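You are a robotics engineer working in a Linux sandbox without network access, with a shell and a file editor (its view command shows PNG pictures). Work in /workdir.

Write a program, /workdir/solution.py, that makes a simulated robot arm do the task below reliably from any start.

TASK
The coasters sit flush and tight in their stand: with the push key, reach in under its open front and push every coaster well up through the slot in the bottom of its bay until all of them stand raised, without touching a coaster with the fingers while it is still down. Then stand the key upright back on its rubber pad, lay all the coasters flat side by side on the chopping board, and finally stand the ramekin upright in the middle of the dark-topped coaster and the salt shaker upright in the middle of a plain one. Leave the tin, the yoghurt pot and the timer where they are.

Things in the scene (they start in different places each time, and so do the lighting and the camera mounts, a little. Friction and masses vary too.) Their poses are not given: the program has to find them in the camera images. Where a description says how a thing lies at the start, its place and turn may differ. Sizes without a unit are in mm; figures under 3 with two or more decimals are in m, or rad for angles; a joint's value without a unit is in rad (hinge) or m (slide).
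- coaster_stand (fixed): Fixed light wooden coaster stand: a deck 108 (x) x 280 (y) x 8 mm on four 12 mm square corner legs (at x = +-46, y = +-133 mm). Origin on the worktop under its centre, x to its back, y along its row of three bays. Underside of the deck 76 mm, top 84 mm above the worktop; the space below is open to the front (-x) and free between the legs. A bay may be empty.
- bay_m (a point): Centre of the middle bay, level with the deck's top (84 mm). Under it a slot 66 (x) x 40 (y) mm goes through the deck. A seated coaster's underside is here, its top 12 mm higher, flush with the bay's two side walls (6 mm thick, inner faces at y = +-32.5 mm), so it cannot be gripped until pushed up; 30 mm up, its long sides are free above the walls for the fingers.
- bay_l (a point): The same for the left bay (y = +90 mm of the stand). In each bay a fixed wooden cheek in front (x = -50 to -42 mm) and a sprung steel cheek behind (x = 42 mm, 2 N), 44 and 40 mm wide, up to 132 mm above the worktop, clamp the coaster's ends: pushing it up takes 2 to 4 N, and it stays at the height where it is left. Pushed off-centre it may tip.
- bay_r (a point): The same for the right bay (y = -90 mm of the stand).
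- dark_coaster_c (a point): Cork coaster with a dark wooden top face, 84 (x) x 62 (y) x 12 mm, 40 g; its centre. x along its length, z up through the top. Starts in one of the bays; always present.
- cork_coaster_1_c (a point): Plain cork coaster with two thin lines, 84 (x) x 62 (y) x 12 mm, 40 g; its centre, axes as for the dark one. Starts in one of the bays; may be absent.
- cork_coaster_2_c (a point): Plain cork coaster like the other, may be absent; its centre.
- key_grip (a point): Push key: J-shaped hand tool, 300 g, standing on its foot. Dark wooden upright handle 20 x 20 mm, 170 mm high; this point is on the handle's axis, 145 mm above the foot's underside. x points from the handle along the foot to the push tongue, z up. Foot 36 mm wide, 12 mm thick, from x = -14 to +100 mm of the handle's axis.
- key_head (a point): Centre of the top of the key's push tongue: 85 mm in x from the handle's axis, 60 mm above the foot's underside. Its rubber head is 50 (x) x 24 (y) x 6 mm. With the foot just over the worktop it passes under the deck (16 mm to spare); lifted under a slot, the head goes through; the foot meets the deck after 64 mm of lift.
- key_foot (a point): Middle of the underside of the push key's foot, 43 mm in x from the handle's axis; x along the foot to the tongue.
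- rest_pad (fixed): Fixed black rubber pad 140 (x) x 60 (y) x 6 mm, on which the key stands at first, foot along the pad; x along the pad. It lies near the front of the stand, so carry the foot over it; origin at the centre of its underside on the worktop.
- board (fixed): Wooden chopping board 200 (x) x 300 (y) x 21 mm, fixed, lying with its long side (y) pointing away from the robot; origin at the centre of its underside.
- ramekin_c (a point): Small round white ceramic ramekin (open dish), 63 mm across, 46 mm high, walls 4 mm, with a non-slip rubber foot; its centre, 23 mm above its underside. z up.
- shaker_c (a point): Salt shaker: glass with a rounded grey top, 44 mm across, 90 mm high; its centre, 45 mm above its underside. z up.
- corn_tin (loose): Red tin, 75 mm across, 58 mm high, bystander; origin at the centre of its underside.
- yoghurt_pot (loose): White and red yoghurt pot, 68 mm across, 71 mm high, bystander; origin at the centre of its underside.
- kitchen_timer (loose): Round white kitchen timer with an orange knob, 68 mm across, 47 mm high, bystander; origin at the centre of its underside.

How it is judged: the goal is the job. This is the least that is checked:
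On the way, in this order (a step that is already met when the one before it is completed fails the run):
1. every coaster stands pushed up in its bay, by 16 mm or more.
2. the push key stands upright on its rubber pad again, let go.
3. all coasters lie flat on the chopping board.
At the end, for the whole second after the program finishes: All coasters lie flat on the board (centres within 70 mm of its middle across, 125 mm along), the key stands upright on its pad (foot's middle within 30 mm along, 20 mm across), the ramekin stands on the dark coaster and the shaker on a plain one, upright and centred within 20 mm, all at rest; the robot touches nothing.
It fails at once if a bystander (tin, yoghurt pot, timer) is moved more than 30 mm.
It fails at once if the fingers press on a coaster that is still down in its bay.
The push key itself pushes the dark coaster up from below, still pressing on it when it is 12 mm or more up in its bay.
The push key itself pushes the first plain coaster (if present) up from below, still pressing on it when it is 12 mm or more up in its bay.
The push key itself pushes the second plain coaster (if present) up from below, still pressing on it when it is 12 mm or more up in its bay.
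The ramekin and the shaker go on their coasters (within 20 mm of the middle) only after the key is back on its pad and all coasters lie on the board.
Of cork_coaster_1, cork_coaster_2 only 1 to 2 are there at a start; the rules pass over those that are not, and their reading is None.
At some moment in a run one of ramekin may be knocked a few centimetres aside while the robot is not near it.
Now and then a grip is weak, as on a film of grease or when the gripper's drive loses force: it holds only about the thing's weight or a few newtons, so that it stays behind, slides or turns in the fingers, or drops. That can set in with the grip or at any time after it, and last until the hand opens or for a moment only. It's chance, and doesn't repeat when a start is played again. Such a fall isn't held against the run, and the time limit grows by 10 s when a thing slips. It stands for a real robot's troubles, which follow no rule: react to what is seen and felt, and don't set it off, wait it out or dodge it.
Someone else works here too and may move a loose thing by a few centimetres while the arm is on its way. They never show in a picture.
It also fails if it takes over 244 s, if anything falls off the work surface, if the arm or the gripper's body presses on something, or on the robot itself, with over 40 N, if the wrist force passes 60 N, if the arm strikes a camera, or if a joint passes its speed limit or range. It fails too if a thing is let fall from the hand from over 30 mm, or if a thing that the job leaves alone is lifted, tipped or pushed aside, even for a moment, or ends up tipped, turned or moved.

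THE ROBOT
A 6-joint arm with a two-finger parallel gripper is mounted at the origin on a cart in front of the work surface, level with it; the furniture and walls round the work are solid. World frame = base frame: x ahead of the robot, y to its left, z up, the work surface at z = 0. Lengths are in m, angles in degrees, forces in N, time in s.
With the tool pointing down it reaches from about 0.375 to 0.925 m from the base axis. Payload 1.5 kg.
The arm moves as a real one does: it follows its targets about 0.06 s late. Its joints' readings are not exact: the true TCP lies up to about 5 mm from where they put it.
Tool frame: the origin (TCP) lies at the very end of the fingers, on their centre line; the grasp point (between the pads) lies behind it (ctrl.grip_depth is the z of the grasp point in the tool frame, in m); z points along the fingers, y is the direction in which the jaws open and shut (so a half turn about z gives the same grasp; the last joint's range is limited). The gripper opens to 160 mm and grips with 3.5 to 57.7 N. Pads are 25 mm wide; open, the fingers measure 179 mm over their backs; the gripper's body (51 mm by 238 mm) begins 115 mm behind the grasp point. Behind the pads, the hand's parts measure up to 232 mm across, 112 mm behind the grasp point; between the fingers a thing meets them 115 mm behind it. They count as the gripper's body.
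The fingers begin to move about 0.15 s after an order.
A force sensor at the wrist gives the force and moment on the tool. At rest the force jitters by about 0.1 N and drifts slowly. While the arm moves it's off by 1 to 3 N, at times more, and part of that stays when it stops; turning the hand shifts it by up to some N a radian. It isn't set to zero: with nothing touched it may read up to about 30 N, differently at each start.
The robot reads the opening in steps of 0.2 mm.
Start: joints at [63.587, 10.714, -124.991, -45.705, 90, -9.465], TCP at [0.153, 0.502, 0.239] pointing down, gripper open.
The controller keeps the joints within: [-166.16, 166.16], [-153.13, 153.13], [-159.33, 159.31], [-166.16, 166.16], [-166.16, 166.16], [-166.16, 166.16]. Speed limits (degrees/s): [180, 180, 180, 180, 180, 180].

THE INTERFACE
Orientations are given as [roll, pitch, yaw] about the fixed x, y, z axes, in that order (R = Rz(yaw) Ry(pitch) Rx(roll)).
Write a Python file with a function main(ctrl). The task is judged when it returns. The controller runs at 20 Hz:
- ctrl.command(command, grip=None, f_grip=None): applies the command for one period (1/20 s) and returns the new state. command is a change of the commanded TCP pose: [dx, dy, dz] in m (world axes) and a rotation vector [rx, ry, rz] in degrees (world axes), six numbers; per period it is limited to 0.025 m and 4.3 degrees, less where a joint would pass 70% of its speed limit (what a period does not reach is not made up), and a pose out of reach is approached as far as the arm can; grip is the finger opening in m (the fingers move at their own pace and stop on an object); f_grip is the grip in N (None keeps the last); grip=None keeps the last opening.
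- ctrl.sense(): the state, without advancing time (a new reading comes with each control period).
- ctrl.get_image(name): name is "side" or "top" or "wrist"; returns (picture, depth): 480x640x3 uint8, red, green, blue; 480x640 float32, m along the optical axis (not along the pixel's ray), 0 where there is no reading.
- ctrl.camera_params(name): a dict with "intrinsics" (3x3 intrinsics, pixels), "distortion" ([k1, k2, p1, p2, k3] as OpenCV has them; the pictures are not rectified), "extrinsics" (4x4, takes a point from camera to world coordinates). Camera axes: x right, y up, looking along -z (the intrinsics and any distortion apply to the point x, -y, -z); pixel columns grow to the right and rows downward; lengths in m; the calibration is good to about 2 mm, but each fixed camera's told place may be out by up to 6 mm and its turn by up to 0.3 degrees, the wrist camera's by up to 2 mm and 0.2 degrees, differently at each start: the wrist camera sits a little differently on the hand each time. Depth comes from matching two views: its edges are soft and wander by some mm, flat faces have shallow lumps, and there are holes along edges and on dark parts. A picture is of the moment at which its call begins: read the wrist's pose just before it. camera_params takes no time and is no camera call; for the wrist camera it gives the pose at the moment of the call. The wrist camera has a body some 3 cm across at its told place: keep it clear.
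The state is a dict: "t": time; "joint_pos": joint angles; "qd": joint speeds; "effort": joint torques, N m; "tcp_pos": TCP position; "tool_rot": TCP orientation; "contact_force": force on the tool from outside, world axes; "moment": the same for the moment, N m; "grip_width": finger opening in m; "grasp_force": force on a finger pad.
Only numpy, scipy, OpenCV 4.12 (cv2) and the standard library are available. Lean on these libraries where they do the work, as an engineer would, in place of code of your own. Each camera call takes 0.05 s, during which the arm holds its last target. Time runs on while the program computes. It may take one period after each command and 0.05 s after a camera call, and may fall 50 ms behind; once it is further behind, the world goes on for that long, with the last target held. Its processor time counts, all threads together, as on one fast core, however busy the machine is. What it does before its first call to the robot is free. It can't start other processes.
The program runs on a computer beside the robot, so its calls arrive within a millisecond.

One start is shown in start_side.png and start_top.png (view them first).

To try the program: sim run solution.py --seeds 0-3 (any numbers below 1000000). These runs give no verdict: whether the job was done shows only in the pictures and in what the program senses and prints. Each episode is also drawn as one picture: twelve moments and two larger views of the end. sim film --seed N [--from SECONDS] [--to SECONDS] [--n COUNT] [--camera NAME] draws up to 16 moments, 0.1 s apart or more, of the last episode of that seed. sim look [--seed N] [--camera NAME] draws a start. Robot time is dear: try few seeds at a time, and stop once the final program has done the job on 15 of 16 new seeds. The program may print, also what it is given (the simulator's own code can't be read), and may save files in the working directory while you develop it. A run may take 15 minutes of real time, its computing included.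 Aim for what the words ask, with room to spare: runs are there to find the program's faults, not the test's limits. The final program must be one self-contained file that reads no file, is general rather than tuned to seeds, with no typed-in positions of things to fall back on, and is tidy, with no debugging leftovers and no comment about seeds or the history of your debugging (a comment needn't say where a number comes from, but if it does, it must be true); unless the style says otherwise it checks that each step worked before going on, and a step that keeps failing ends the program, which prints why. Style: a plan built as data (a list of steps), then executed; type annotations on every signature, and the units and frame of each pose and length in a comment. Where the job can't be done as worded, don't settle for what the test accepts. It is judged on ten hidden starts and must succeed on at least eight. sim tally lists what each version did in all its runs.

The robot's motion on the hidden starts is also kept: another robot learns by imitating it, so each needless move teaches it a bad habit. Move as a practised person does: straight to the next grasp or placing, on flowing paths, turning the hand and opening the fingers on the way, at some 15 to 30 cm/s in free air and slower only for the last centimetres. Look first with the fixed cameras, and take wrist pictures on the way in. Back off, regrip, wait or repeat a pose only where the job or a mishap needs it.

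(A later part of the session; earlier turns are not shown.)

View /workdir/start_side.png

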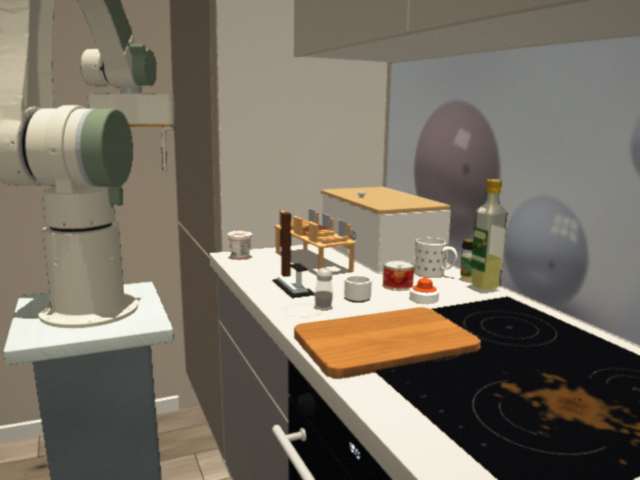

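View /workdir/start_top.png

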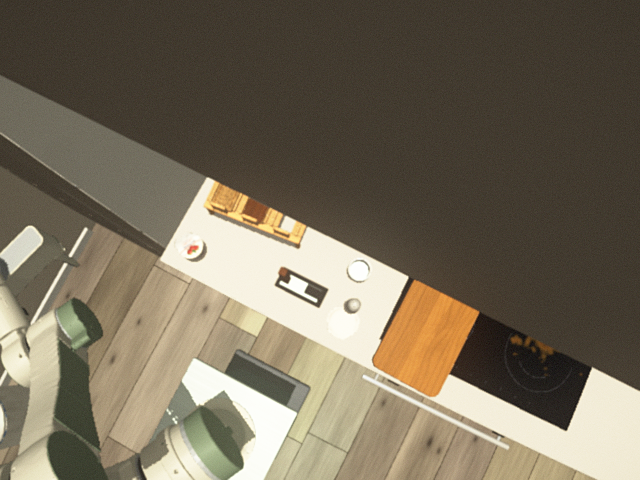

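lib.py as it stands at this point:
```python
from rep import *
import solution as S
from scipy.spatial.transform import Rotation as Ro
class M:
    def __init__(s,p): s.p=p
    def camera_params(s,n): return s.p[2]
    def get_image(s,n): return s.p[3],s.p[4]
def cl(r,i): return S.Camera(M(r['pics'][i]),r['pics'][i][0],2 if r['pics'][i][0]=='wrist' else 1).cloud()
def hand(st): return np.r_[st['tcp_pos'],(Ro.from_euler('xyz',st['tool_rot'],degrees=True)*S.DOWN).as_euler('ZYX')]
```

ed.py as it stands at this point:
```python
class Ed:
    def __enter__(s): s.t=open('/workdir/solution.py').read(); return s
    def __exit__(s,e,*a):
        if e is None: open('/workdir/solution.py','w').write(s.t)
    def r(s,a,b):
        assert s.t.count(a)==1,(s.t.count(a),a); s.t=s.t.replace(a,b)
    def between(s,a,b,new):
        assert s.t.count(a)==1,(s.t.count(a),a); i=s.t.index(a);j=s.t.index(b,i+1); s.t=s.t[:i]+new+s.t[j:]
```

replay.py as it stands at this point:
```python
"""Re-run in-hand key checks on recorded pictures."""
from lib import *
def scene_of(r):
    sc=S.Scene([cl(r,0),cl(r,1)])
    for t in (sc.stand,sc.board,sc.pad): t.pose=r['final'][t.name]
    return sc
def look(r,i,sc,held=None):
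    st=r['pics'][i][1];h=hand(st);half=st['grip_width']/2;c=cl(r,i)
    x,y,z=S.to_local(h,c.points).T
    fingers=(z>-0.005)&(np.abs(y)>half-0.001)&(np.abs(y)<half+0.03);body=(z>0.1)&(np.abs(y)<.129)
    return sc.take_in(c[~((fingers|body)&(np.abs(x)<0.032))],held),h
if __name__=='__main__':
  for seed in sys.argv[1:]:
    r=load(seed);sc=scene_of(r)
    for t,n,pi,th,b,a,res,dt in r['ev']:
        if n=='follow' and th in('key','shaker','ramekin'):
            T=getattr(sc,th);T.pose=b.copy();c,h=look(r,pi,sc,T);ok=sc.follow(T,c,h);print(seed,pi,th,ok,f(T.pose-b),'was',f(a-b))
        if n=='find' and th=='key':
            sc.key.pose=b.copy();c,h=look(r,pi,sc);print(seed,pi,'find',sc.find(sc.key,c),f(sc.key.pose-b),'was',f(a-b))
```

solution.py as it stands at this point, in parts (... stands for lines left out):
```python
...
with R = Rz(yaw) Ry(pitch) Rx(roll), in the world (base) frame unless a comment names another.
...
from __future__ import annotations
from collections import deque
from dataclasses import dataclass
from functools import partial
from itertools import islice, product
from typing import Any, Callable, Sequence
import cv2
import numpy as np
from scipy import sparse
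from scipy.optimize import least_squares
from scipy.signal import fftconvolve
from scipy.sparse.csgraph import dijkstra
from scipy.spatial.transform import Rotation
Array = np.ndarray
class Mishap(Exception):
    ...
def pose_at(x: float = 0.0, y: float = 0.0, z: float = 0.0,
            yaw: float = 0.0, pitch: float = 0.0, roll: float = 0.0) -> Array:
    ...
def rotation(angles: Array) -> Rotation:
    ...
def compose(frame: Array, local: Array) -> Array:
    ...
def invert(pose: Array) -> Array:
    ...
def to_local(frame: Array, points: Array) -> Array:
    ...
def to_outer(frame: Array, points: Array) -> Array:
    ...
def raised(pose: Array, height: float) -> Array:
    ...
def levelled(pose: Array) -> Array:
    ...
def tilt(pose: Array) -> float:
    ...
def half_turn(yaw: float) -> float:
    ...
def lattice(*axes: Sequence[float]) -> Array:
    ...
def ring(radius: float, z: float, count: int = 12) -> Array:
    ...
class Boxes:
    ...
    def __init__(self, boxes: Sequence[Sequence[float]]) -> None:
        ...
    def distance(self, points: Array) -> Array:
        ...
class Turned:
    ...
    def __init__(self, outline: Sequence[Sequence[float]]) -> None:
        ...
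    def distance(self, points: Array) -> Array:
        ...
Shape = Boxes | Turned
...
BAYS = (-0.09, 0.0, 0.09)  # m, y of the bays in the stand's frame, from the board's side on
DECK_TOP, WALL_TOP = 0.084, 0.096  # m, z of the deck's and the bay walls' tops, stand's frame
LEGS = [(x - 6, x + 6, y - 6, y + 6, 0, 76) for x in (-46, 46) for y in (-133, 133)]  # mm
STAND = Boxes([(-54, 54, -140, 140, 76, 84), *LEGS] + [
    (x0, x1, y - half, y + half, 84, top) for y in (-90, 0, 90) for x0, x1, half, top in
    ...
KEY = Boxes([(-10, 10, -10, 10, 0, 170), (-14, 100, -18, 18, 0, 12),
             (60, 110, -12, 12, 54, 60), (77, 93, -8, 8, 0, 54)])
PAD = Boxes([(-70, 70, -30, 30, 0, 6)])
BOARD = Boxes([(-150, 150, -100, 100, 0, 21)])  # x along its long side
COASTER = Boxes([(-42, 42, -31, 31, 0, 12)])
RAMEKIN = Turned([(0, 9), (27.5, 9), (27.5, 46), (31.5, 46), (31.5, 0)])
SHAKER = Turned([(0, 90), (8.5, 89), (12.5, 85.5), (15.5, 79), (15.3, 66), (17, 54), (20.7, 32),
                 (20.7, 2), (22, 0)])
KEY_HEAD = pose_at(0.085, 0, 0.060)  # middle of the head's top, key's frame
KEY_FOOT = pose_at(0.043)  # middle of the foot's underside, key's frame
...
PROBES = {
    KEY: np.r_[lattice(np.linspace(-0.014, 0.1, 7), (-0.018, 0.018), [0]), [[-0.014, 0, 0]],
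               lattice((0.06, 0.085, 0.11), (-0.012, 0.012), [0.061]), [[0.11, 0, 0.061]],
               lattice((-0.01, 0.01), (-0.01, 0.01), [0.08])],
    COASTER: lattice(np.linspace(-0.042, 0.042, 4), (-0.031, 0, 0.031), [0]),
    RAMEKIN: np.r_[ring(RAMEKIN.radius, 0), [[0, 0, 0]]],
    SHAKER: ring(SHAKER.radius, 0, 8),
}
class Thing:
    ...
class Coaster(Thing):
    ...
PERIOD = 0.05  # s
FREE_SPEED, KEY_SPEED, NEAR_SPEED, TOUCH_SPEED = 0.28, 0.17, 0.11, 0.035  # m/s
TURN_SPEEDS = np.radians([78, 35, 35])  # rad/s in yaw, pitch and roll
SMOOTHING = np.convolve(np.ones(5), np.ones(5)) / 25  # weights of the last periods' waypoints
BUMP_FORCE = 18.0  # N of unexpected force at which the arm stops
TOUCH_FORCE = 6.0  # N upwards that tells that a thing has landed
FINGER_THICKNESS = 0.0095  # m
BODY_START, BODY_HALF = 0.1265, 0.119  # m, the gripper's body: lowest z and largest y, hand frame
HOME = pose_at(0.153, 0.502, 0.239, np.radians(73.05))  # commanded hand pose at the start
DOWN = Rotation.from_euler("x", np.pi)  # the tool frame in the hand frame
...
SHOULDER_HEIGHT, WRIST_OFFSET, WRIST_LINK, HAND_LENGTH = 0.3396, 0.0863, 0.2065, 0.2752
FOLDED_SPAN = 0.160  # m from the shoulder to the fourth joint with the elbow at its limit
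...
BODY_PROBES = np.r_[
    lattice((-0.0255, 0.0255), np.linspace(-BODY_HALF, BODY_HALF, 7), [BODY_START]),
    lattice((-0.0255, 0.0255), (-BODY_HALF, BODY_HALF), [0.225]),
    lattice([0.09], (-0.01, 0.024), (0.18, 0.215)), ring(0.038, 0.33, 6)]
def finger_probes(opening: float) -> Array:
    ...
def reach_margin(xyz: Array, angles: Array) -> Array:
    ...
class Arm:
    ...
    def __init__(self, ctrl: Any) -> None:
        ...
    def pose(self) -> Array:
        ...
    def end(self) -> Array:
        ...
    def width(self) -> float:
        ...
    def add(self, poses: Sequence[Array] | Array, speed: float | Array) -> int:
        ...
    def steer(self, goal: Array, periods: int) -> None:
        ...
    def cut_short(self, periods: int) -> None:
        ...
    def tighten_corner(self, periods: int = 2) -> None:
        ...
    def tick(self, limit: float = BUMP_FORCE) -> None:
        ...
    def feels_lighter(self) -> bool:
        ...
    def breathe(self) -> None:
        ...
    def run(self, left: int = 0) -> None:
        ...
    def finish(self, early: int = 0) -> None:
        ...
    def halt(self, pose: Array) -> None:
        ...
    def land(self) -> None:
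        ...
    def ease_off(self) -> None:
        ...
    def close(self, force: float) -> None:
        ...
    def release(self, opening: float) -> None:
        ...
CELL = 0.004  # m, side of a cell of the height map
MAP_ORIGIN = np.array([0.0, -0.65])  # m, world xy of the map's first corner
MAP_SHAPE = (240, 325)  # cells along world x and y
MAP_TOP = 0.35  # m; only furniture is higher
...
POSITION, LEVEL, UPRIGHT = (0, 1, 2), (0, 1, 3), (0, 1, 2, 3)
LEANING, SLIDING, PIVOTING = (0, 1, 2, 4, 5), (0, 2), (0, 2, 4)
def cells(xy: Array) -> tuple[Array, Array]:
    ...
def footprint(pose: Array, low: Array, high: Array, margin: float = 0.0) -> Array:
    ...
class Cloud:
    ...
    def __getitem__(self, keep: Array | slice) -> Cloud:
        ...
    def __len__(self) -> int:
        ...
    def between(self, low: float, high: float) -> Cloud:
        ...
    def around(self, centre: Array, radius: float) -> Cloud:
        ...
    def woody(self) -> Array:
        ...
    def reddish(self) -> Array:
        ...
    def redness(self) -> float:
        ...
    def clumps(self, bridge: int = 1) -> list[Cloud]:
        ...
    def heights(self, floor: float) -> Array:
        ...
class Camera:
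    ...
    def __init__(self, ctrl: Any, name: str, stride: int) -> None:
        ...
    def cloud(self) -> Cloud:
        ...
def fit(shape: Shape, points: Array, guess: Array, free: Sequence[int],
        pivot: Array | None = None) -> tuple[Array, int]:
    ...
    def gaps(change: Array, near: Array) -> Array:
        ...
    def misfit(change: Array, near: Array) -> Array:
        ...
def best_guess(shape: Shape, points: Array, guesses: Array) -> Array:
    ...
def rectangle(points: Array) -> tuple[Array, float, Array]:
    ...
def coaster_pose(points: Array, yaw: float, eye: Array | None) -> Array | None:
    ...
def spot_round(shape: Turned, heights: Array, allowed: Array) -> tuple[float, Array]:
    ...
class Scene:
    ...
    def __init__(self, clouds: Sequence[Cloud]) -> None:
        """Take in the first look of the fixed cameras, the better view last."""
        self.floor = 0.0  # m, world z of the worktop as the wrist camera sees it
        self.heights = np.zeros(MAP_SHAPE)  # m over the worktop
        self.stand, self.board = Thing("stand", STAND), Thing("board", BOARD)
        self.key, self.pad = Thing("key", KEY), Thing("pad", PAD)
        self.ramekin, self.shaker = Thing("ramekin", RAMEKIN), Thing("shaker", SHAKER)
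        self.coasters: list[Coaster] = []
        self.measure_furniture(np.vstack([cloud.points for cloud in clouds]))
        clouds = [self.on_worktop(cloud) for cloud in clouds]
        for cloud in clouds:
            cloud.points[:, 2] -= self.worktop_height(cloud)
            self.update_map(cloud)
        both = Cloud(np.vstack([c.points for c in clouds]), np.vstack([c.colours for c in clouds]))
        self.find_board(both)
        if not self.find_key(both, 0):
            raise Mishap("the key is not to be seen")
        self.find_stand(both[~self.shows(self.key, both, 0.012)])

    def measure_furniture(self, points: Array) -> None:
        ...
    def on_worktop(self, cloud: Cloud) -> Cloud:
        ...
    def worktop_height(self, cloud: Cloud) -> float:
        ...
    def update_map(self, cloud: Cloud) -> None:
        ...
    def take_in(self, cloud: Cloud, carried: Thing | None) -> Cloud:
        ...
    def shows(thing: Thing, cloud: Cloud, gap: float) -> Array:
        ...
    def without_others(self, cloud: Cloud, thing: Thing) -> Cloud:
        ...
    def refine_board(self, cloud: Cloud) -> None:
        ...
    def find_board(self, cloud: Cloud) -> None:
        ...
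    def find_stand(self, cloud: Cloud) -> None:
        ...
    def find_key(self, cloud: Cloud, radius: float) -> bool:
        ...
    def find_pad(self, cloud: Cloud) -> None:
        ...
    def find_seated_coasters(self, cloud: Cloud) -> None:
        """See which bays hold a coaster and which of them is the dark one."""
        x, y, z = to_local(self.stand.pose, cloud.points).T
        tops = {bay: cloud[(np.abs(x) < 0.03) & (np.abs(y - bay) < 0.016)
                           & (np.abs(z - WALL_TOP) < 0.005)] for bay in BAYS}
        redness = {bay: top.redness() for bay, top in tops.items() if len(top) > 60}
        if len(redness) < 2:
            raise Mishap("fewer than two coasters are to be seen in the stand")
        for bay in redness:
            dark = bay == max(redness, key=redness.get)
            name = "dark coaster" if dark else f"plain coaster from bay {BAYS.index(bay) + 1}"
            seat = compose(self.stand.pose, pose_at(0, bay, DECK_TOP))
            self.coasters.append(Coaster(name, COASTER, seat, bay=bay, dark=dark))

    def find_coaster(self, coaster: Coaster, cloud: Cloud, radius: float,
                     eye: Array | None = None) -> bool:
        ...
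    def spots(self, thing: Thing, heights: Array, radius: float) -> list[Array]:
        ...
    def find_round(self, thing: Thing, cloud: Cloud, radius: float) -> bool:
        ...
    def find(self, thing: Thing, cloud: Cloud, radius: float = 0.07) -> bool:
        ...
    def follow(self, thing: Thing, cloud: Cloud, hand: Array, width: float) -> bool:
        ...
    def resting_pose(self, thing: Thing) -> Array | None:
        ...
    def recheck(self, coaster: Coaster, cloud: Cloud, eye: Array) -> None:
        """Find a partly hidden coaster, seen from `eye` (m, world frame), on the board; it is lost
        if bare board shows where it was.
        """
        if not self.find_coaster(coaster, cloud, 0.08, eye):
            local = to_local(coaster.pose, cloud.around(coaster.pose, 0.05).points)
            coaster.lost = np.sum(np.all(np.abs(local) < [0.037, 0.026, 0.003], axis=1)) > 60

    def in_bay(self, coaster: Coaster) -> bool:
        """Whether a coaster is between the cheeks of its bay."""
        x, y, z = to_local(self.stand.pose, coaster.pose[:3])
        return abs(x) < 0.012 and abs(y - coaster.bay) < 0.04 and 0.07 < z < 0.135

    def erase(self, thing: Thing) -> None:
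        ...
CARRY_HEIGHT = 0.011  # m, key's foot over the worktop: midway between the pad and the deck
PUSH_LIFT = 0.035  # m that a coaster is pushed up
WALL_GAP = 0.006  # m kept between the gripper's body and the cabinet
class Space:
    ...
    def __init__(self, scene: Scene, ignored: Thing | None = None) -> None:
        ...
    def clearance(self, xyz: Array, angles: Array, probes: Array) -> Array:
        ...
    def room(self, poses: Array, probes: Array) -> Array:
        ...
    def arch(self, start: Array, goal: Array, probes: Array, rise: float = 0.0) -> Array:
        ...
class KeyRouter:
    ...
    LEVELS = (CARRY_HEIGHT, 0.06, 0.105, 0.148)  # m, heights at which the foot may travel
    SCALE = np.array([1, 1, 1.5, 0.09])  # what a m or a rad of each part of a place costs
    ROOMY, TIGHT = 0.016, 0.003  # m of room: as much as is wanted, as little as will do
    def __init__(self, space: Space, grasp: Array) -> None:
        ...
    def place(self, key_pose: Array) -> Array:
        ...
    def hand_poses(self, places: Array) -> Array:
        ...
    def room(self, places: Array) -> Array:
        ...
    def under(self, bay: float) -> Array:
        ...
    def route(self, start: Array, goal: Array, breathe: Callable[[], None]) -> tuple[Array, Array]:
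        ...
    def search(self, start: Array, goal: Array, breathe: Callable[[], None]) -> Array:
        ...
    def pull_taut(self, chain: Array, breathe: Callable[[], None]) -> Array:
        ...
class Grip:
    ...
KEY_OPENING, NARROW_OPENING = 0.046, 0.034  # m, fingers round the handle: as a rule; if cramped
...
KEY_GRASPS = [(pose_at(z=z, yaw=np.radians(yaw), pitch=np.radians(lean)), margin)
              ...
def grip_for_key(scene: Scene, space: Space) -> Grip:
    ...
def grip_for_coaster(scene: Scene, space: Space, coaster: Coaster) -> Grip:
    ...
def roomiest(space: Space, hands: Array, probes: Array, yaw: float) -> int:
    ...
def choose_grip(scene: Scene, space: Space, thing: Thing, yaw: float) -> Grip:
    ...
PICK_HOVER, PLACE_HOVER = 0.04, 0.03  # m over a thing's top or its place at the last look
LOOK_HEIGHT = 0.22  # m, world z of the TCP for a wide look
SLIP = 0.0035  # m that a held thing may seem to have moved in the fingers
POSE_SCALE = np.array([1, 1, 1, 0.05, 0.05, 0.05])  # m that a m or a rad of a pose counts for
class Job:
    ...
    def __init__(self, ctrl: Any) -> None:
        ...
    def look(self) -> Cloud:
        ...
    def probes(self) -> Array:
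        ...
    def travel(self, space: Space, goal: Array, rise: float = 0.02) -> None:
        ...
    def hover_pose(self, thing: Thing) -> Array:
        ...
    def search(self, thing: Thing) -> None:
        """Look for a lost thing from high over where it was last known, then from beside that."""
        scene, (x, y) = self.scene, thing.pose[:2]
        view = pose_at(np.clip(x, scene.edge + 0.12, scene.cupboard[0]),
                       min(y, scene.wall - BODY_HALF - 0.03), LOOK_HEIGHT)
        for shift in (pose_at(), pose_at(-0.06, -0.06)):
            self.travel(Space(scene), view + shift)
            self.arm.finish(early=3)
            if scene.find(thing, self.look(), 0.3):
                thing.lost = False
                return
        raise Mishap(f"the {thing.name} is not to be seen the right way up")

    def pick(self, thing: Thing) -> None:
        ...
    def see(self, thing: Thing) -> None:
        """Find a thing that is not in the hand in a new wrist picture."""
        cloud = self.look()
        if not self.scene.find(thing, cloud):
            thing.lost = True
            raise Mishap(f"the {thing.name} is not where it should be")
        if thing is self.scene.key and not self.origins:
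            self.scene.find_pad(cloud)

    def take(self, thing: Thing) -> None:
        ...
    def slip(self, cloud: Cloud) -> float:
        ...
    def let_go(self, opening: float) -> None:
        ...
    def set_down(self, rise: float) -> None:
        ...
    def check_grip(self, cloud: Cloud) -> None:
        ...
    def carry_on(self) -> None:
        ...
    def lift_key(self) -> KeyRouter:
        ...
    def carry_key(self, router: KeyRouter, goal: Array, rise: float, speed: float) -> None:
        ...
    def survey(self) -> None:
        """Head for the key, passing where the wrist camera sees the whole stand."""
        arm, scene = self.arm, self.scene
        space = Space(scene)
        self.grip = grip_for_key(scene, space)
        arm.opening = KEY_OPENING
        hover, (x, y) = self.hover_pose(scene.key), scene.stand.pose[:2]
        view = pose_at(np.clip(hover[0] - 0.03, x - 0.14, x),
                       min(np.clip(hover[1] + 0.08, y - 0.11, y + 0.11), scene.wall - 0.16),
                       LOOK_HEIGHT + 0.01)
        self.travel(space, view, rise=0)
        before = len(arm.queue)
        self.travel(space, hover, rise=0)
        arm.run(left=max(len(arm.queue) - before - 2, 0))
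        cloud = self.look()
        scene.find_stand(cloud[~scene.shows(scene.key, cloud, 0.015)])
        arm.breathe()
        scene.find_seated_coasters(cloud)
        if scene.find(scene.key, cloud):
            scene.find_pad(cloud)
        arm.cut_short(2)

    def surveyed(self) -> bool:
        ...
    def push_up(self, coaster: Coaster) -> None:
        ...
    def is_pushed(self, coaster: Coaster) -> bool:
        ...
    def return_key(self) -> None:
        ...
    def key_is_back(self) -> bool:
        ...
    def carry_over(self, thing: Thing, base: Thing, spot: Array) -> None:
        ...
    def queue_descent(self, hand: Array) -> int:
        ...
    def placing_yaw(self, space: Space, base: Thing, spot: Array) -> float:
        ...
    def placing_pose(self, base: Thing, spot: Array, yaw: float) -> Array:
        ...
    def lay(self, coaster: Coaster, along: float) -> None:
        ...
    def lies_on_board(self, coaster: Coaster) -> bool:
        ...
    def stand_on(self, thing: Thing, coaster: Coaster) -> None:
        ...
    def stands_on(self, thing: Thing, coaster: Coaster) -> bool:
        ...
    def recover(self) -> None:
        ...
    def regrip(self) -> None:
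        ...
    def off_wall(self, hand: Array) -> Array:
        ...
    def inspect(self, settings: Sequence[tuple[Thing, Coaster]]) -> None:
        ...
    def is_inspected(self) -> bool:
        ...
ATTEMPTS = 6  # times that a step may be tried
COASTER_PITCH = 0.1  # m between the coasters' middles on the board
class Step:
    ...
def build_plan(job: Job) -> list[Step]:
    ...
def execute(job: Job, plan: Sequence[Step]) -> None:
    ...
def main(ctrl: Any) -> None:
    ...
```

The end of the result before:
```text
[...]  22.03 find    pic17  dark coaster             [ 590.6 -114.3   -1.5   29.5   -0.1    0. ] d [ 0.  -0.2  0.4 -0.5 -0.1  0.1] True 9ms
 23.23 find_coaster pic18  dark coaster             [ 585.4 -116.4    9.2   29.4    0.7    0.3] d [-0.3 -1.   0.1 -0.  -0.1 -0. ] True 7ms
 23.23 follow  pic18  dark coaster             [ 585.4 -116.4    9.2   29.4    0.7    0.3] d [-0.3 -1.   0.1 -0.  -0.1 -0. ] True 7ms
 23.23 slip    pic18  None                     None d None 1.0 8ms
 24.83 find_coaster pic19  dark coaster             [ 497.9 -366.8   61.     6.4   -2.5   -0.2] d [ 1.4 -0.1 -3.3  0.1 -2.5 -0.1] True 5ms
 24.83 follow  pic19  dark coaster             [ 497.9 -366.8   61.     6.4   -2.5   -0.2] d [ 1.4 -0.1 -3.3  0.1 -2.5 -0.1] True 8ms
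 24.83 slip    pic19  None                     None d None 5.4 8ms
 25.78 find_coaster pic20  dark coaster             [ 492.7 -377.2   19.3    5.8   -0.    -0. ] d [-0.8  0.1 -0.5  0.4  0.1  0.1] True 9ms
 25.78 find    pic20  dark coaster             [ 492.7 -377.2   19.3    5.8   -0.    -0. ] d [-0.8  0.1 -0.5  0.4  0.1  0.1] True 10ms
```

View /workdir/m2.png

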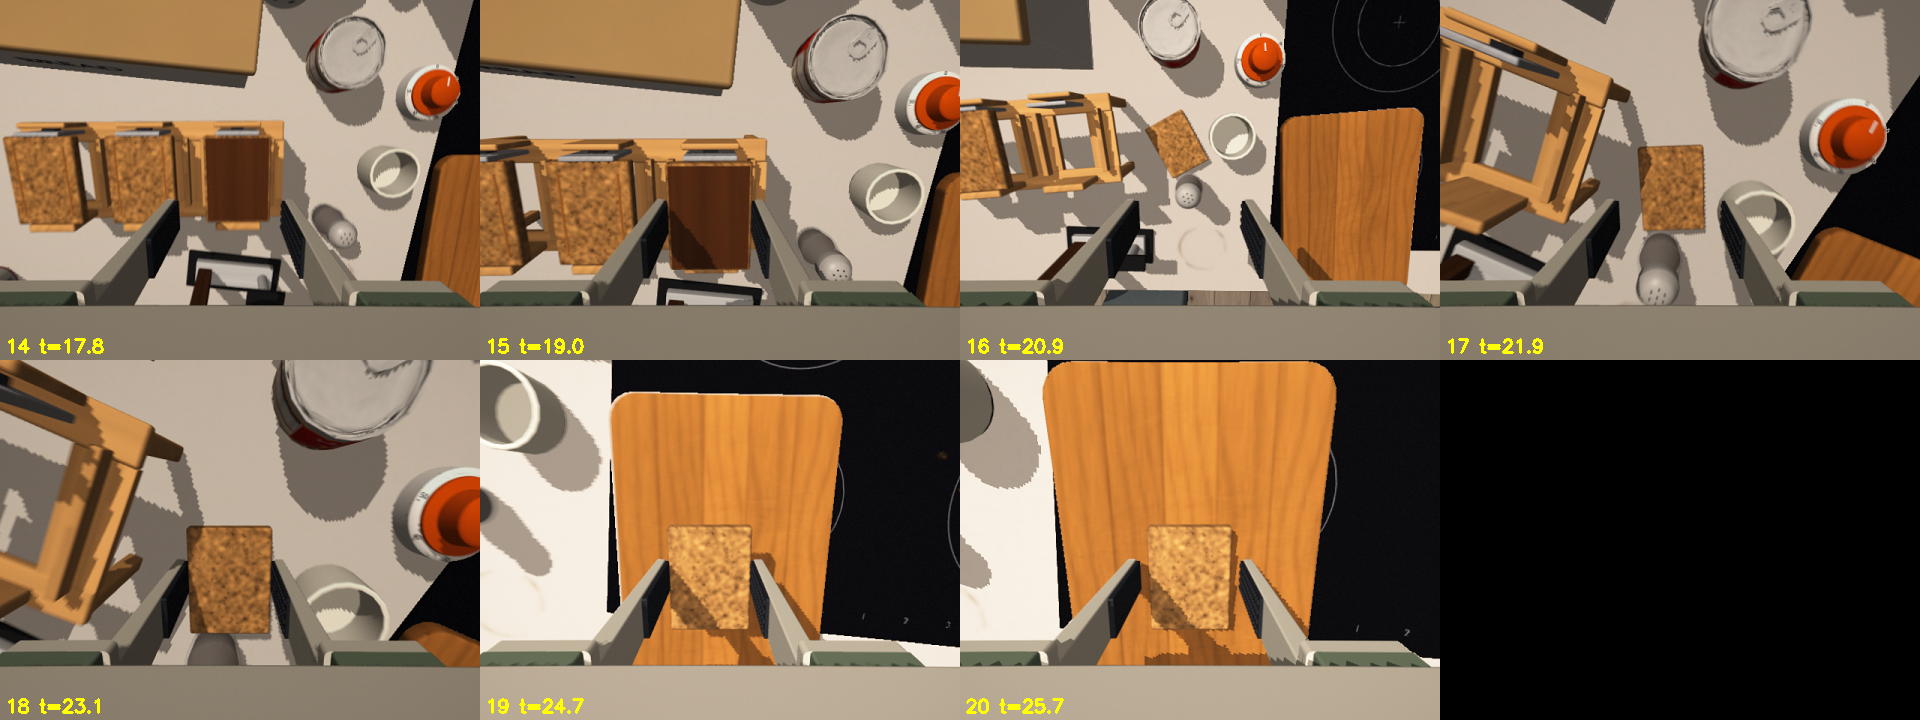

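```bash
cd /workdir && cat > t9.py <<'E'
from lib import *
np.set_printoptions(precision=2)
for seed in sys.argv[1:]:
    r=load(seed);D=[];P=[]
    for t,n,pi,th,b,a,res,dt in r['ev']:
        if n=='find' and 'coaster' in th and res:
            c=cl(r,pi);T=S.Thing('',S.COASTER,a);top=c[S.Scene.shows(T,c,0.003)];top=top[top.woody()]
            (D if 'dark' in th else P).append(top.redness())
    print(seed,np.array(D),np.array(P))
E
python3 t9.py 0 1 3 5 6 7 8 10 11 12 13 22 30 32 36 39
```

```text
0 [1.84 1.8  1.69 1.69 1.79] [1.46 1.46 1.46 1.44 1.46 1.43]
1 [1.81 1.8  1.87] [1.44 1.52 1.57 1.57 1.55 1.57]
3 [1.74 1.76 1.73] [1.52 1.51 1.52 1.51 1.52 1.5 ]
5 [1.92 1.92 1.89 1.9  1.89] [1.47 1.54 1.51]
6 [1.85 1.88 1.43 1.44 1.41] [1.44 1.45 1.4 ]
7 [1.92 1.95 1.9 ] [1.5  1.51 1.5  1.48 1.5  1.48]
8 [2.11 2.12 2.08] [1.54 1.53 1.55 1.54 1.54 1.54]
10 [2.03 2.   1.94] [1.44 1.49 1.42 1.46 1.45]
11 [1.91 1.93 1.49 1.52 1.44] [1.52 1.49 1.52 1.44 1.53 1.47]
12 [1.8  1.8  1.77] [1.52 1.52 1.55 1.52 1.55 1.52]
13 [1.74 1.73 1.41 1.44 1.44 1.44 1.44] [1.44 1.44 1.45 1.44 1.44 1.44]
22 [2.   1.96 1.89] [1.5  1.53 1.53 1.53 1.51]
30 [1.97 1.98 1.91] [1.39 1.43 1.43]
32 [1.89 1.86 1.86] [1.29 1.29 1.37 1.38 1.39 1.38]
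36 [2.07 2.09 2.05] [1.46 1.51 1.49]
39 [2.11 2.1  2.06] [1.44 1.51 1.52 1.51 1.47 1.52]
```

```bash
cd /workdir && python3 - <<'E'
import sys;sys.path.insert(0,'/workdir')
from ed import Ed
with Ed() as e:
    e.r('''        self.coasters: list[Coaster] = []
''','''        self.coasters: list[Coaster] = []
        self.dark_from = np.inf  # the redness that parts the dark top from cork in this light
''')
    e.r('''        for bay in redness:
            dark = bay == max(redness, key=redness.get)
''','''        self.dark_from = np.mean(sorted(redness.values())[-2:])
        for bay in redness:
            dark = redness[bay] > self.dark_from
''')
    e.r('''    def in_bay(self, coaster''','''    def dark_side_down(self, thing: Thing, cloud: Cloud) -> bool:
        """Whether a thing is the dark coaster and shows its cork side."""
        return (isinstance(thing, Coaster) and thing.dark
                and cloud[self.shows(thing, cloud, 0.003)].redness() < self.dark_from)

    def in_bay(self, coaster''')
    e.r('''            if scene.find(thing, self.look(), 0.3):
                thing.lost = False
                return
''','''            cloud = self.look()
            if scene.find(thing, cloud, 0.3) and not scene.dark_side_down(thing, cloud):
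                thing.lost = False
                return
''')
E
cat > t10.py <<'E'
from lib import *
from replay import look
for seed in sys.argv[1:]:
    r=load(seed);sc=S.Scene([cl(r,0),cl(r,1)]);c,h=look(r,2,sc);sc.find_stand(c[~sc.shows(sc.key,c,.015)]);sc.find_seated_coasters(c)
    d=[k for k in sc.coasters if k.dark][0];o=[]
    for t,n,pi,th,b,a,res,dt in r['ev']:
        if n=='find' and th=='dark coaster' and res:
            d.pose=a;c,h=look(r,pi,sc);o.append(bool(sc.dark_side_down(d,c)))
    print(seed,'%.2f'%sc.dark_from,o)
E
python3 t10.py 0 3 5 6 11 12 13 22; sed -n 1175,1640p solution.py
```

```text
0 1.66 [False, False, False, False, False]
3 1.71 [False, False, False]
5 1.62 [False, False, False, False, False]
6 1.64 [False, False, True, True, True]
11 1.73 [False, False, True, True, True]
12 1.67 [False, False, False]
13 1.67 [False, False, True, True, True, True, True]
22 1.77 [False, False, False]
        self.wrist = Camera(ctrl, "wrist", 2)
        self.scene = Scene([Camera(ctrl, name, 1).cloud() for name in ("side", "top")])
        self.held: Thing | None = None
        self.grip: Grip | None = None  # of the held thing, or of the one to be taken
        self.seen_from = self.arm.pose  # hand pose at the last wrist picture
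        self.origins: dict[Thing, Array] = {}  # the pose at which each thing was first taken
        self.inspected = False

    def look(self) -> Cloud:
        """Take a wrist picture without stopping; gives its points other than hand and worktop."""
        self.arm.state = self.ctrl.sense()
        self.seen_from, half = self.arm.pose, self.arm.width / 2
        cloud = self.wrist.cloud()
        x, y, z = to_local(self.seen_from, cloud.points).T
        fingers = (z > -0.006) & (np.abs(y) > half - 0.0035) & (np.abs(y) < half + 0.03)
        body = (z > 0.1) & (np.abs(y) < BODY_HALF + 0.01)
        if self.held is not None:
            self.held.pose = compose(self.seen_from, invert(self.grip.hand))
        cloud = self.scene.take_in(cloud[~((fingers | body) & (np.abs(x) < 0.032))], self.held)
        self.arm.breathe()
        return cloud

    def probes(self) -> Array:
        """Points (m, hand frame) that stand for the hand and what it holds."""
        hand = np.r_[BODY_PROBES, finger_probes(self.arm.width)]
        if self.held is None:
            return np.r_[hand, finger_probes(self.arm.opening)]
        return np.r_[hand, to_local(self.grip.hand, PROBES[self.held.shape])]

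    def travel(self, space: Space, goal: Array, rise: float = 0.02) -> None:
        """Queue a clear curve to a hand pose, slowing towards its end."""
        curve = space.arch(self.arm.end, goal, self.probes(), rise)
        to_go = np.linalg.norm(curve[:, :3] - goal[:3], axis=1)  # m
        self.arm.add(curve, np.minimum(NEAR_SPEED + 2 * to_go, FREE_SPEED))

    def hover_pose(self, thing: Thing) -> Array:
        """The hand pose from which the hand comes straight down on a thing."""
        hand = compose(thing.pose, self.grip.hand)
        return raised(hand, thing.pose[2] + thing.shape.high[2] + PICK_HOVER - hand[2])

    def search(self, thing: Thing) -> None:
        """Look for a lost thing from high over where it was last known, then from beside that."""
        scene, (x, y) = self.scene, thing.pose[:2]
        view = pose_at(np.clip(x, scene.edge + 0.12, scene.cupboard[0]),
                       min(y, scene.wall - BODY_HALF - 0.03), LOOK_HEIGHT)
        for shift in (pose_at(), pose_at(-0.06, -0.06)):
            self.travel(Space(scene), view + shift)
            self.arm.finish(early=3)
            cloud = self.look()
            if scene.find(thing, cloud, 0.3) and not scene.dark_side_down(thing, cloud):
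                thing.lost = False
                return
        raise Mishap(f"the {thing.name} is not to be seen the right way up")

    def pick(self, thing: Thing) -> None:
        """Take a thing, aiming again from a wrist picture on the way down."""
        arm, scene = self.arm, self.scene
        if thing.pose is None:
            spots = scene.spots(thing, scene.heights, 0)
            thing.pose = spots[0] if spots else (scene.stand.pose + scene.board.pose) / 2
            thing.lost = not spots
        if thing.lost:
            self.search(thing)
        for _ in range(4):
            space = Space(scene, thing)
            self.grip = choose_grip(scene, space, thing, arm.end[3])
            arm.opening = self.grip.opening
            arm.breathe()
            self.travel(Space(scene), self.hover_pose(thing))
            aim = compose(thing.pose, self.grip.hand)
            arm.run(left=arm.add([aim], NEAR_SPEED * (1 + 4 * (arm.end[2] - aim[2]))) - 2)
            self.see(thing)
            if isinstance(thing, Coaster):
                self.grip = choose_grip(scene, space, thing, aim[3])
                arm.opening = self.grip.opening
            hand = compose(thing.pose, self.grip.hand)
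            if np.linalg.norm((hand - aim) * POSE_SCALE) < 0.014:
                arm.steer(hand, 3)
                break
            arm.queue.clear()
            arm.add([raised(arm.end, 0.01)], NEAR_SPEED)
        else:
            raise Mishap(f"the {thing.name} does not stay where it is seen")
        self.take(thing)

    def see(self, thing: Thing) -> None:
        """Find a thing that is not in the hand in a new wrist picture."""
        cloud = self.look()
        if not self.scene.find(thing, cloud):
            thing.lost = True
            raise Mishap(f"the {thing.name} is not where it should be")
        if thing is self.scene.key and not self.origins:
            self.scene.find_pad(cloud)

    def take(self, thing: Thing) -> None:
        """Close the fingers on a thing as the hand arrives, and check that they hold it."""
        arm = self.arm
        arm.finish(early=4)
        arm.close(self.grip.force)
        if abs(arm.width - self.grip.width) > (0.0013 if thing is self.scene.key else 0.005):
            thing.lost = True
            raise Mishap(f"the fingers closed to {arm.width * 1000:.0f} mm on the {thing.name}")
        self.scene.erase(thing)
        self.origins.setdefault(thing, levelled(thing.pose))
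        self.inspected = False
        in_hand = compose(invert(arm.pose), thing.pose)
        middle = to_outer(in_hand, np.array([0, 0, thing.shape.high[2] / 2]))  # m, hand frame
        in_hand[1] -= middle[1]  # the jaws centre what they hold
        self.held, self.grip.hand, arm.held_width = thing, invert(in_hand), arm.width

    def slip(self, cloud: Cloud) -> float:
        """How far (m) the held thing is seen to have moved in the fingers; if it has, the grip is
        corrected.
        """
        thing, probes = self.held, PROBES[self.held.shape]
        expected = to_outer(thing.pose, probes)  # m, world frame
        self.scene.follow(thing, cloud, self.seen_from, self.arm.width)
        moved = np.linalg.norm(to_outer(thing.pose, probes) - expected, axis=1).max()
        if moved > SLIP:
            self.grip.hand = compose(invert(thing.pose), self.seen_from)
        return moved

    def let_go(self, opening: float) -> None:
        """End the queued descent and open the fingers to `opening` (m)."""
        thing = self.held
        self.arm.land()
        thing.pose, self.held = compose(self.arm.pose, invert(self.grip.hand)), None
        self.arm.release(opening)

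    def set_down(self, rise: float) -> None:
        """Let go, start a retreat to `rise` (m) over the thing and see where it stands."""
        arm, thing = self.arm, self.held
        self.let_go(min(self.grip.opening, self.grip.width + 0.026))
        arm.add([raised(arm.end, thing.pose[2] + thing.shape.high[2] + rise - arm.end[2])],
                KEY_SPEED)
        arm.tick()
        self.see(thing)

    def check_grip(self, cloud: Cloud) -> None:
        """Make sure that the held thing sits in the fingers as it did."""
        if self.slip(cloud) > SLIP:
            raise Mishap(f"the {self.held.name} has slipped in the fingers")

    def carry_on(self) -> None:
        """Move on for one period, unless the grip is slack and the thing could be stood down."""
        arm, thing = self.arm, self.held
        arm.tick()
        if arm.slack > 2 and not isinstance(thing, Coaster):
            thing.pose = compose(arm.pose, invert(self.grip.hand))
            if self.scene.resting_pose(thing) is not None:
                raise Mishap(f"the grip on the {thing.name} has gone slack")

    def lift_key(self) -> KeyRouter:
        """Have the key in the hand at its carrying height; gives a router for it."""
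        arm, scene = self.arm, self.scene
        if self.held is not scene.key:
            self.pick(scene.key)
        key = compose(arm.end, invert(self.grip.hand))
        lift = scene.stand.pose[2] + CARRY_HEIGHT - key[2]  # m
        if lift > 0.002:
            arm.add([raised(arm.end, lift)], NEAR_SPEED / 2)
            arm.tighten_corner()
        return KeyRouter(Space(scene, scene.key), self.grip.hand)

    def carry_key(self, router: KeyRouter, goal: Array, rise: float, speed: float) -> None:
        """Carry the key to a place (see KeyRouter), check it there and start it on a vertical
        move of `rise` (m) at `speed` (m/s).
        """
        arm = self.arm
        start = router.place(compose(arm.end, invert(self.grip.hand)))
        arm.add(*router.route(start, goal, arm.breathe))
        arm.lifts.clear()
        arm.tighten_corner(3)
        left = max(arm.add([raised(arm.end, rise)], speed) - 2, 0)
        while len(arm.queue) > left:
            self.carry_on()
            if len(arm.queue) > left + 8 and arm.feels_lighter():
                self.check_grip(self.look())
        self.check_grip(self.look())

    # The steps, each with the test of whether it is done.

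    def survey(self) -> None:
        """Head for the key, passing where the wrist camera sees the whole stand."""
        arm, scene = self.arm, self.scene
        space = Space(scene)
        self.grip = grip_for_key(scene, space)
        arm.opening = KEY_OPENING
        hover, (x, y) = self.hover_pose(scene.key), scene.stand.pose[:2]
        view = pose_at(np.clip(hover[0] - 0.03, x - 0.14, x),
                       min(np.clip(hover[1] + 0.08, y - 0.11, y + 0.11), scene.wall - 0.16),
                       LOOK_HEIGHT + 0.01)
        self.travel(space, view, rise=0)
        before = len(arm.queue)
        self.travel(space, hover, rise=0)
        arm.run(left=max(len(arm.queue) - before - 2, 0))
        cloud = self.look()
        scene.find_stand(cloud[~scene.shows(scene.key, cloud, 0.015)])
        arm.breathe()
        scene.find_seated_coasters(cloud)
        if scene.find(scene.key, cloud):
            scene.find_pad(cloud)
        arm.cut_short(2)

    def surveyed(self) -> bool:
        """Whether the coasters are known."""
        return bool(self.scene.coasters)

    def push_up(self, coaster: Coaster) -> None:
        """Bring the key under a coaster, push it up, see how it stands and come down again."""
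        arm, scene = self.arm, self.scene
        router = self.lift_key()
        stroke = DECK_TOP + PUSH_LIFT - KEY_HEAD[2] - CARRY_HEIGHT  # m
        place = router.under(coaster.bay)
        self.carry_key(router, place, stroke, 0.7 * NEAR_SPEED)
        arm.finish(early=2)
        cloud = self.look()
        if scene.find(coaster, cloud, 0.01):
            offset = coaster.pose - compose(scene.stand.pose, pose_at(0, coaster.bay, DECK_TOP))
            coaster.pushed = offset[2] > PUSH_LIFT - 0.007
            if coaster.pushed and 0.006 < np.hypot(*offset[:2]) < 0.015:  # the bay is where it is
                scene.stand.pose[:2] += 0.7 * offset[:2]
        self.check_grip(cloud)
        low = router.hand_poses(place[None])[0]
        arm.add([raised(low, stroke - 0.012), low], NEAR_SPEED)
        arm.tighten_corner()
        if not coaster.pushed:
            raise Mishap(f"the {coaster.name} is not seen well raised")

    def is_pushed(self, coaster: Coaster) -> bool:
        """Whether a coaster has been seen raised."""
        return coaster.pushed

    def return_key(self) -> None:
        """Stand the key in the middle of its pad."""
        scene = self.scene
        router = self.lift_key()
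        rest = compose(raised(scene.pad.pose, PAD.high[2]), invert(KEY_FOOT))
        drop = CARRY_HEIGHT - PAD.high[2]  # m
        self.carry_key(router, router.place(raised(rest, drop)), 0.0005 - drop, TOUCH_SPEED / 2)
        self.set_down(0.02)

    def key_is_back(self) -> bool:
        """Whether the key stands free on its pad."""
        key, pad = self.scene.key, self.scene.pad
        if self.held is key or key.lost:
            return False
        x, y, z, yaw = compose(invert(pad.pose), compose(key.pose, KEY_FOOT))[:4]
        return abs(x) < 0.02 and abs(y) < 0.012 and abs(z - PAD.high[2]) < 0.004 and abs(yaw) < 0.3

    def carry_over(self, thing: Thing, base: Thing, spot: Array) -> None:
        """Stand a thing at `spot`, a pose in the frame of `base`, and see how it stands."""
        arm, scene = self.arm, self.scene
        if self.held is not thing:
            self.pick(thing)
        taken_at = arm.end[2]  # m, world z
        in_bay = isinstance(thing, Coaster) and scene.in_bay(thing)
        rise = scene.stand.pose[2] + STAND.high[2] - thing.pose[2] if in_bay else 0.0  # m
        arm.add([raised(arm.end, max(rise, 0) + 0.018)], NEAR_SPEED)
        space = Space(scene, thing)
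        yaw = self.placing_yaw(space, base, spot)
        self.travel(space, raised(self.placing_pose(base, spot, yaw), PLACE_HOVER))
        while arm.queue and arm.pose[2] < taken_at + 0.008:
            self.carry_on()
        if isinstance(thing, Coaster):  # it may settle in the fingers, and cannot be stood down
            self.slip(self.look())
        else:
            self.check_grip(self.look())
        hand = self.placing_pose(base, spot, yaw)
        arm.steer(raised(hand, PLACE_HOVER), max(len(arm.queue), 1))
        left = self.queue_descent(hand) - 2
        while len(arm.queue) > left:
            self.carry_on()
        cloud = self.look()
        self.slip(cloud)
        if isinstance(base, Coaster):
            scene.recheck(base, cloud, self.wrist.eye)
            if not self.lies_on_board(base):
                raise Mishap(f"the {base.name} no longer lies where it should")
        hand = self.placing_pose(base, spot, yaw)
        if np.linalg.norm((hand - arm.end) * POSE_SCALE) > 0.006:
            arm.queue.clear()
            arm.add([raised(hand, 0.02)], NEAR_SPEED)
            self.queue_descent(hand)
        arm.steer(hand, 3)
        fingers = finger_probes(arm.width + 0.01)
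        if Space(scene, thing).room(raised(hand, 0.028)[None], fingers)[0] < 0:
            raise Mishap(f"something is in the way of the {thing.name}")
        self.set_down(0.04 if thing is scene.ramekin else 0.02)

    def queue_descent(self, hand: Array) -> int:
        """Queue a descent to a hand pose, slow for the last millimetres; gives its periods."""
        return self.arm.add([raised(hand, 0.005), hand], np.array([NEAR_SPEED, TOUCH_SPEED]))

    def placing_yaw(self, space: Space, base: Thing, spot: Array) -> float:
        """The hand's yaw (rad) for setting down: along the row for a coaster, else with room."""
        if isinstance(self.held, Coaster):
            return base.pose[3]
        turns = np.r_[self.arm.end[3], np.radians(np.arange(-100, 101, 10))]
        hands = np.tile(raised(self.placing_pose(base, spot, 0), 0.01), (len(turns), 1))
        hands[:, 3] = turns
        probes = np.r_[BODY_PROBES, finger_probes(self.grip.opening)]
        return turns[roomiest(space, hands, probes, turns[0])]

    def placing_pose(self, base: Thing, spot: Array, yaw: float) -> Array:
        """The hand pose, turned to `yaw` (rad), that brings the held thing lowest over `spot` of
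        `base`: with the thing level, unless a leaning finger would then land first.
        """
        goal, shape = compose(base.pose, spot)[:3], self.held.shape  # m, world frame
        in_hand = invert(self.grip.hand)
        lowest = np.r_[to_outer(in_hand, PROBES[shape]),
                       finger_probes(self.grip.width + 0.02) - [0, 0, 0.0015]]
        options = []
        for share in (1, 0.75, 0.5, 0.25, 0):
            hand = pose_at(0, 0, 0, yaw, self.grip.hand[4], share * self.grip.hand[5])
            middle = to_outer(hand, in_hand[:3])
            hand[:3] = goal - [*middle[:2], to_outer(hand, lowest)[:, 2].min() - 0.0005]
            options.append((hand[2] + middle[2], hand))
        return options[np.argmin([height for height, _ in options])][1]

    def lay(self, coaster: Coaster, along: float) -> None:
        """Lay a coaster on the board's centre line, `along` (m) from its middle. A thing that is
        on it or on its way to it is first put back where it came from.
        """
        for thing in (self.scene.ramekin, self.scene.shaker):
            if thing is self.held or (thing in self.origins
                                      and np.hypot(*(thing.pose - coaster.pose)[:2]) < 0.07):
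                self.carry_over(thing, Thing("worktop", BOARD, self.origins[thing]), pose_at())
        self.carry_over(coaster, self.scene.board, pose_at(along, 0, BOARD.high[2]))

    def lies_on_board(self, coaster: Coaster) -> bool:
        """Whether a coaster lies flat and well within the board."""
        pose = compose(invert(self.scene.board.pose), coaster.pose)
        return (self.held is not coaster and not coaster.lost and tilt(pose) < 0.08
                and abs(pose[0]) < 0.117 and abs(pose[1]) < 0.055
                and abs(pose[2] - BOARD.high[2]) < 0.005)

    def stand_on(self, thing: Thing, coaster: Coaster) -> None:
        """Stand the ramekin or the shaker in the middle of a coaster."""
        self.carry_over(thing, coaster, pose_at(z=COASTER.high[2]))

    def stands_on(self, thing: Thing, coaster: Coaster) -> bool:
        """Whether a thing stands free in the middle of a coaster."""
        if self.held is thing or thing.lost or thing.pose is None:
            return False
        x, y, z = to_local(coaster.pose, thing.pose[:3])
        return np.hypot(x, y) < 0.012 and abs(z - COASTER.high[2]) < 0.006

    def recover(self) -> None:
        """After a mishap: stop, ease off, and get to where the step can start again."""
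        arm, thing = self.arm, self.held
        if thing is not None and arm.held_width - arm.width > 0.004:
            thing.pose = levelled(compose(arm.pose, invert(self.grip.hand)))
            thing.lost, self.held = True, None
            arm.opening, arm.held_width = self.grip.opening, None
        arm.ease_off()
        if self.held is None:
            if arm.state["grasp_force"] > 1 and arm.width > 0.008:
                arm.release(self.grip.opening)
            arm.add([raised(arm.end, np.clip(LOOK_HEIGHT - arm.end[2], 0, 0.06))], KEY_SPEED)
        elif not isinstance(thing, Coaster):
            self.regrip()

    def regrip(self) -> None:
        """Stand the held thing down where it is, if that is safe, and take it afresh."""
        arm, scene, thing = self.arm, self.scene, self.held
        self.slip(self.look())
        rest = scene.resting_pose(thing)
        if rest is None:
            return
        hand = self.off_wall(compose(rest, self.grip.hand))
        height = thing.pose[2] - rest[2]  # m
        if height > 0.008:
            arm.add([raised(hand, height), raised(hand, 0.006)], NEAR_SPEED / 2)
        arm.add([hand], TOUCH_SPEED / 2)
        self.let_go(self.grip.width + 0.014)
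        if not scene.follow(thing, self.look(), self.seen_from, arm.width):
            thing.lost = True
            raise Mishap(f"the {thing.name} is not where it was stood down")
        self.grip = choose_grip(scene, Space(scene, thing), thing, arm.end[3])
        arm.add([self.off_wall(compose(thing.pose, self.grip.hand))], NEAR_SPEED)
        self.take(thing)

    def off_wall(self, hand: Array) -> Array:
        """A hand pose, moved away from the cabinet if the hand or its camera would touch that."""
        excess = to_outer(hand, BODY_PROBES)[:, 1].max() + WALL_GAP - self.scene.wall  # m
        return hand - pose_at(y=max(excess, 0))

    def inspect(self, settings: Sequence[tuple[Thing, Coaster]]) -> None:
        """Come to rest clear of everything and see that the things stand on their coasters."""
        self.arm.finish()
        cloud = self.look()
        for thing, coaster in settings:
            thing.lost = not self.scene.find(thing, cloud)
            if not self.stands_on(thing, coaster):
                self.scene.recheck(coaster, cloud, self.wrist.eye)
        self.inspected = True

    def is_inspected(self) -> bool:
        """Whether nothing has been handled since the last inspection."""
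        return self.inspected


# ---------------------------------------------------------------------------------------- the plan

ATTEMPTS = 6  # times that a step may be tried
COASTER_PITCH = 0.1  # m between the coasters' middles on the board


@dataclass(eq=False)
class Step:
    """A skill, the test of whether it is done, and what both apply to."""
    title: str
    act: Callable[[], None]
    done: Callable[[], bool]
    attempts: int = 0


def build_plan(job: Job) -> list[Step]:
    """The steps of the job for the coasters that the survey has found."""
    scene = job.scene
    dark = next(coaster for coaster in scene.coasters if coaster.dark)
    plain = [coaster for coaster in scene.coasters if not coaster.dark]
    row = [*plain[1:], dark, plain[0]]  # on the board, away from the robot
    settings = [(scene.shaker, plain[0]), (scene.ramekin, dark)]
    along = {coaster: COASTER_PITCH * (i - (len(row) - 1) / 2) for i, coaster in enumerate(row)}
    return [
        *(Step(f"push up the {c.name}", partial(job.push_up, c), partial(job.is_pushed, c))
          for c in reversed(scene.coasters)),
        Step("stand the key on its pad", job.return_key, job.key_is_back),
        *(Step(f"lay the {c.name} on the board", partial(job.lay, c, along[c]),
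               partial(job.lies_on_board, c)) for c in scene.coasters),
        *(Step(f"stand the {thing.name} on the {c.name}", partial(job.stand_on, thing, c),
               partial(job.stands_on, thing, c))
          for thing, c in settings),
        Step("inspect the result", partial(job.inspect, settings), job.is_inspected),
    ]


def execute(job: Job, plan: Sequence[Step]) -> None:
    """Always do the first step that is not done; a step that keeps failing ends the job."""
    trouble: Mishap | None = None
    while step := next((step for step in plan if not step.done()), None):
        step.attempts += 1
        if step.attempts > ATTEMPTS:
            raise Mishap(f"could not {step.title}: {trouble or 'its check kept failing'}")
        try:
            if trouble is not None:
                job.recover()
            print(f"{job.arm.state['t']:6.1f} s  {step.title}")
            step.act()
            trouble = None
        except Mishap as mishap:
            trouble = mishap
            print(f"{job.arm.state['t']:6.1f} s  mishap: {mishap}")


def main(ctrl: Any) -> None:
    """Do the job, or say why it could not be done."""
    try:
        job = Job(ctrl)
        execute(job, [Step("survey the stand on the way to the key", job.survey, job.surveyed)])
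        execute(job, build_plan(job))
        print(f"{job.arm.state['t']:6.1f} s  done")
    except Mishap as mishap:
        print(f"stopped: {mishap}")
```

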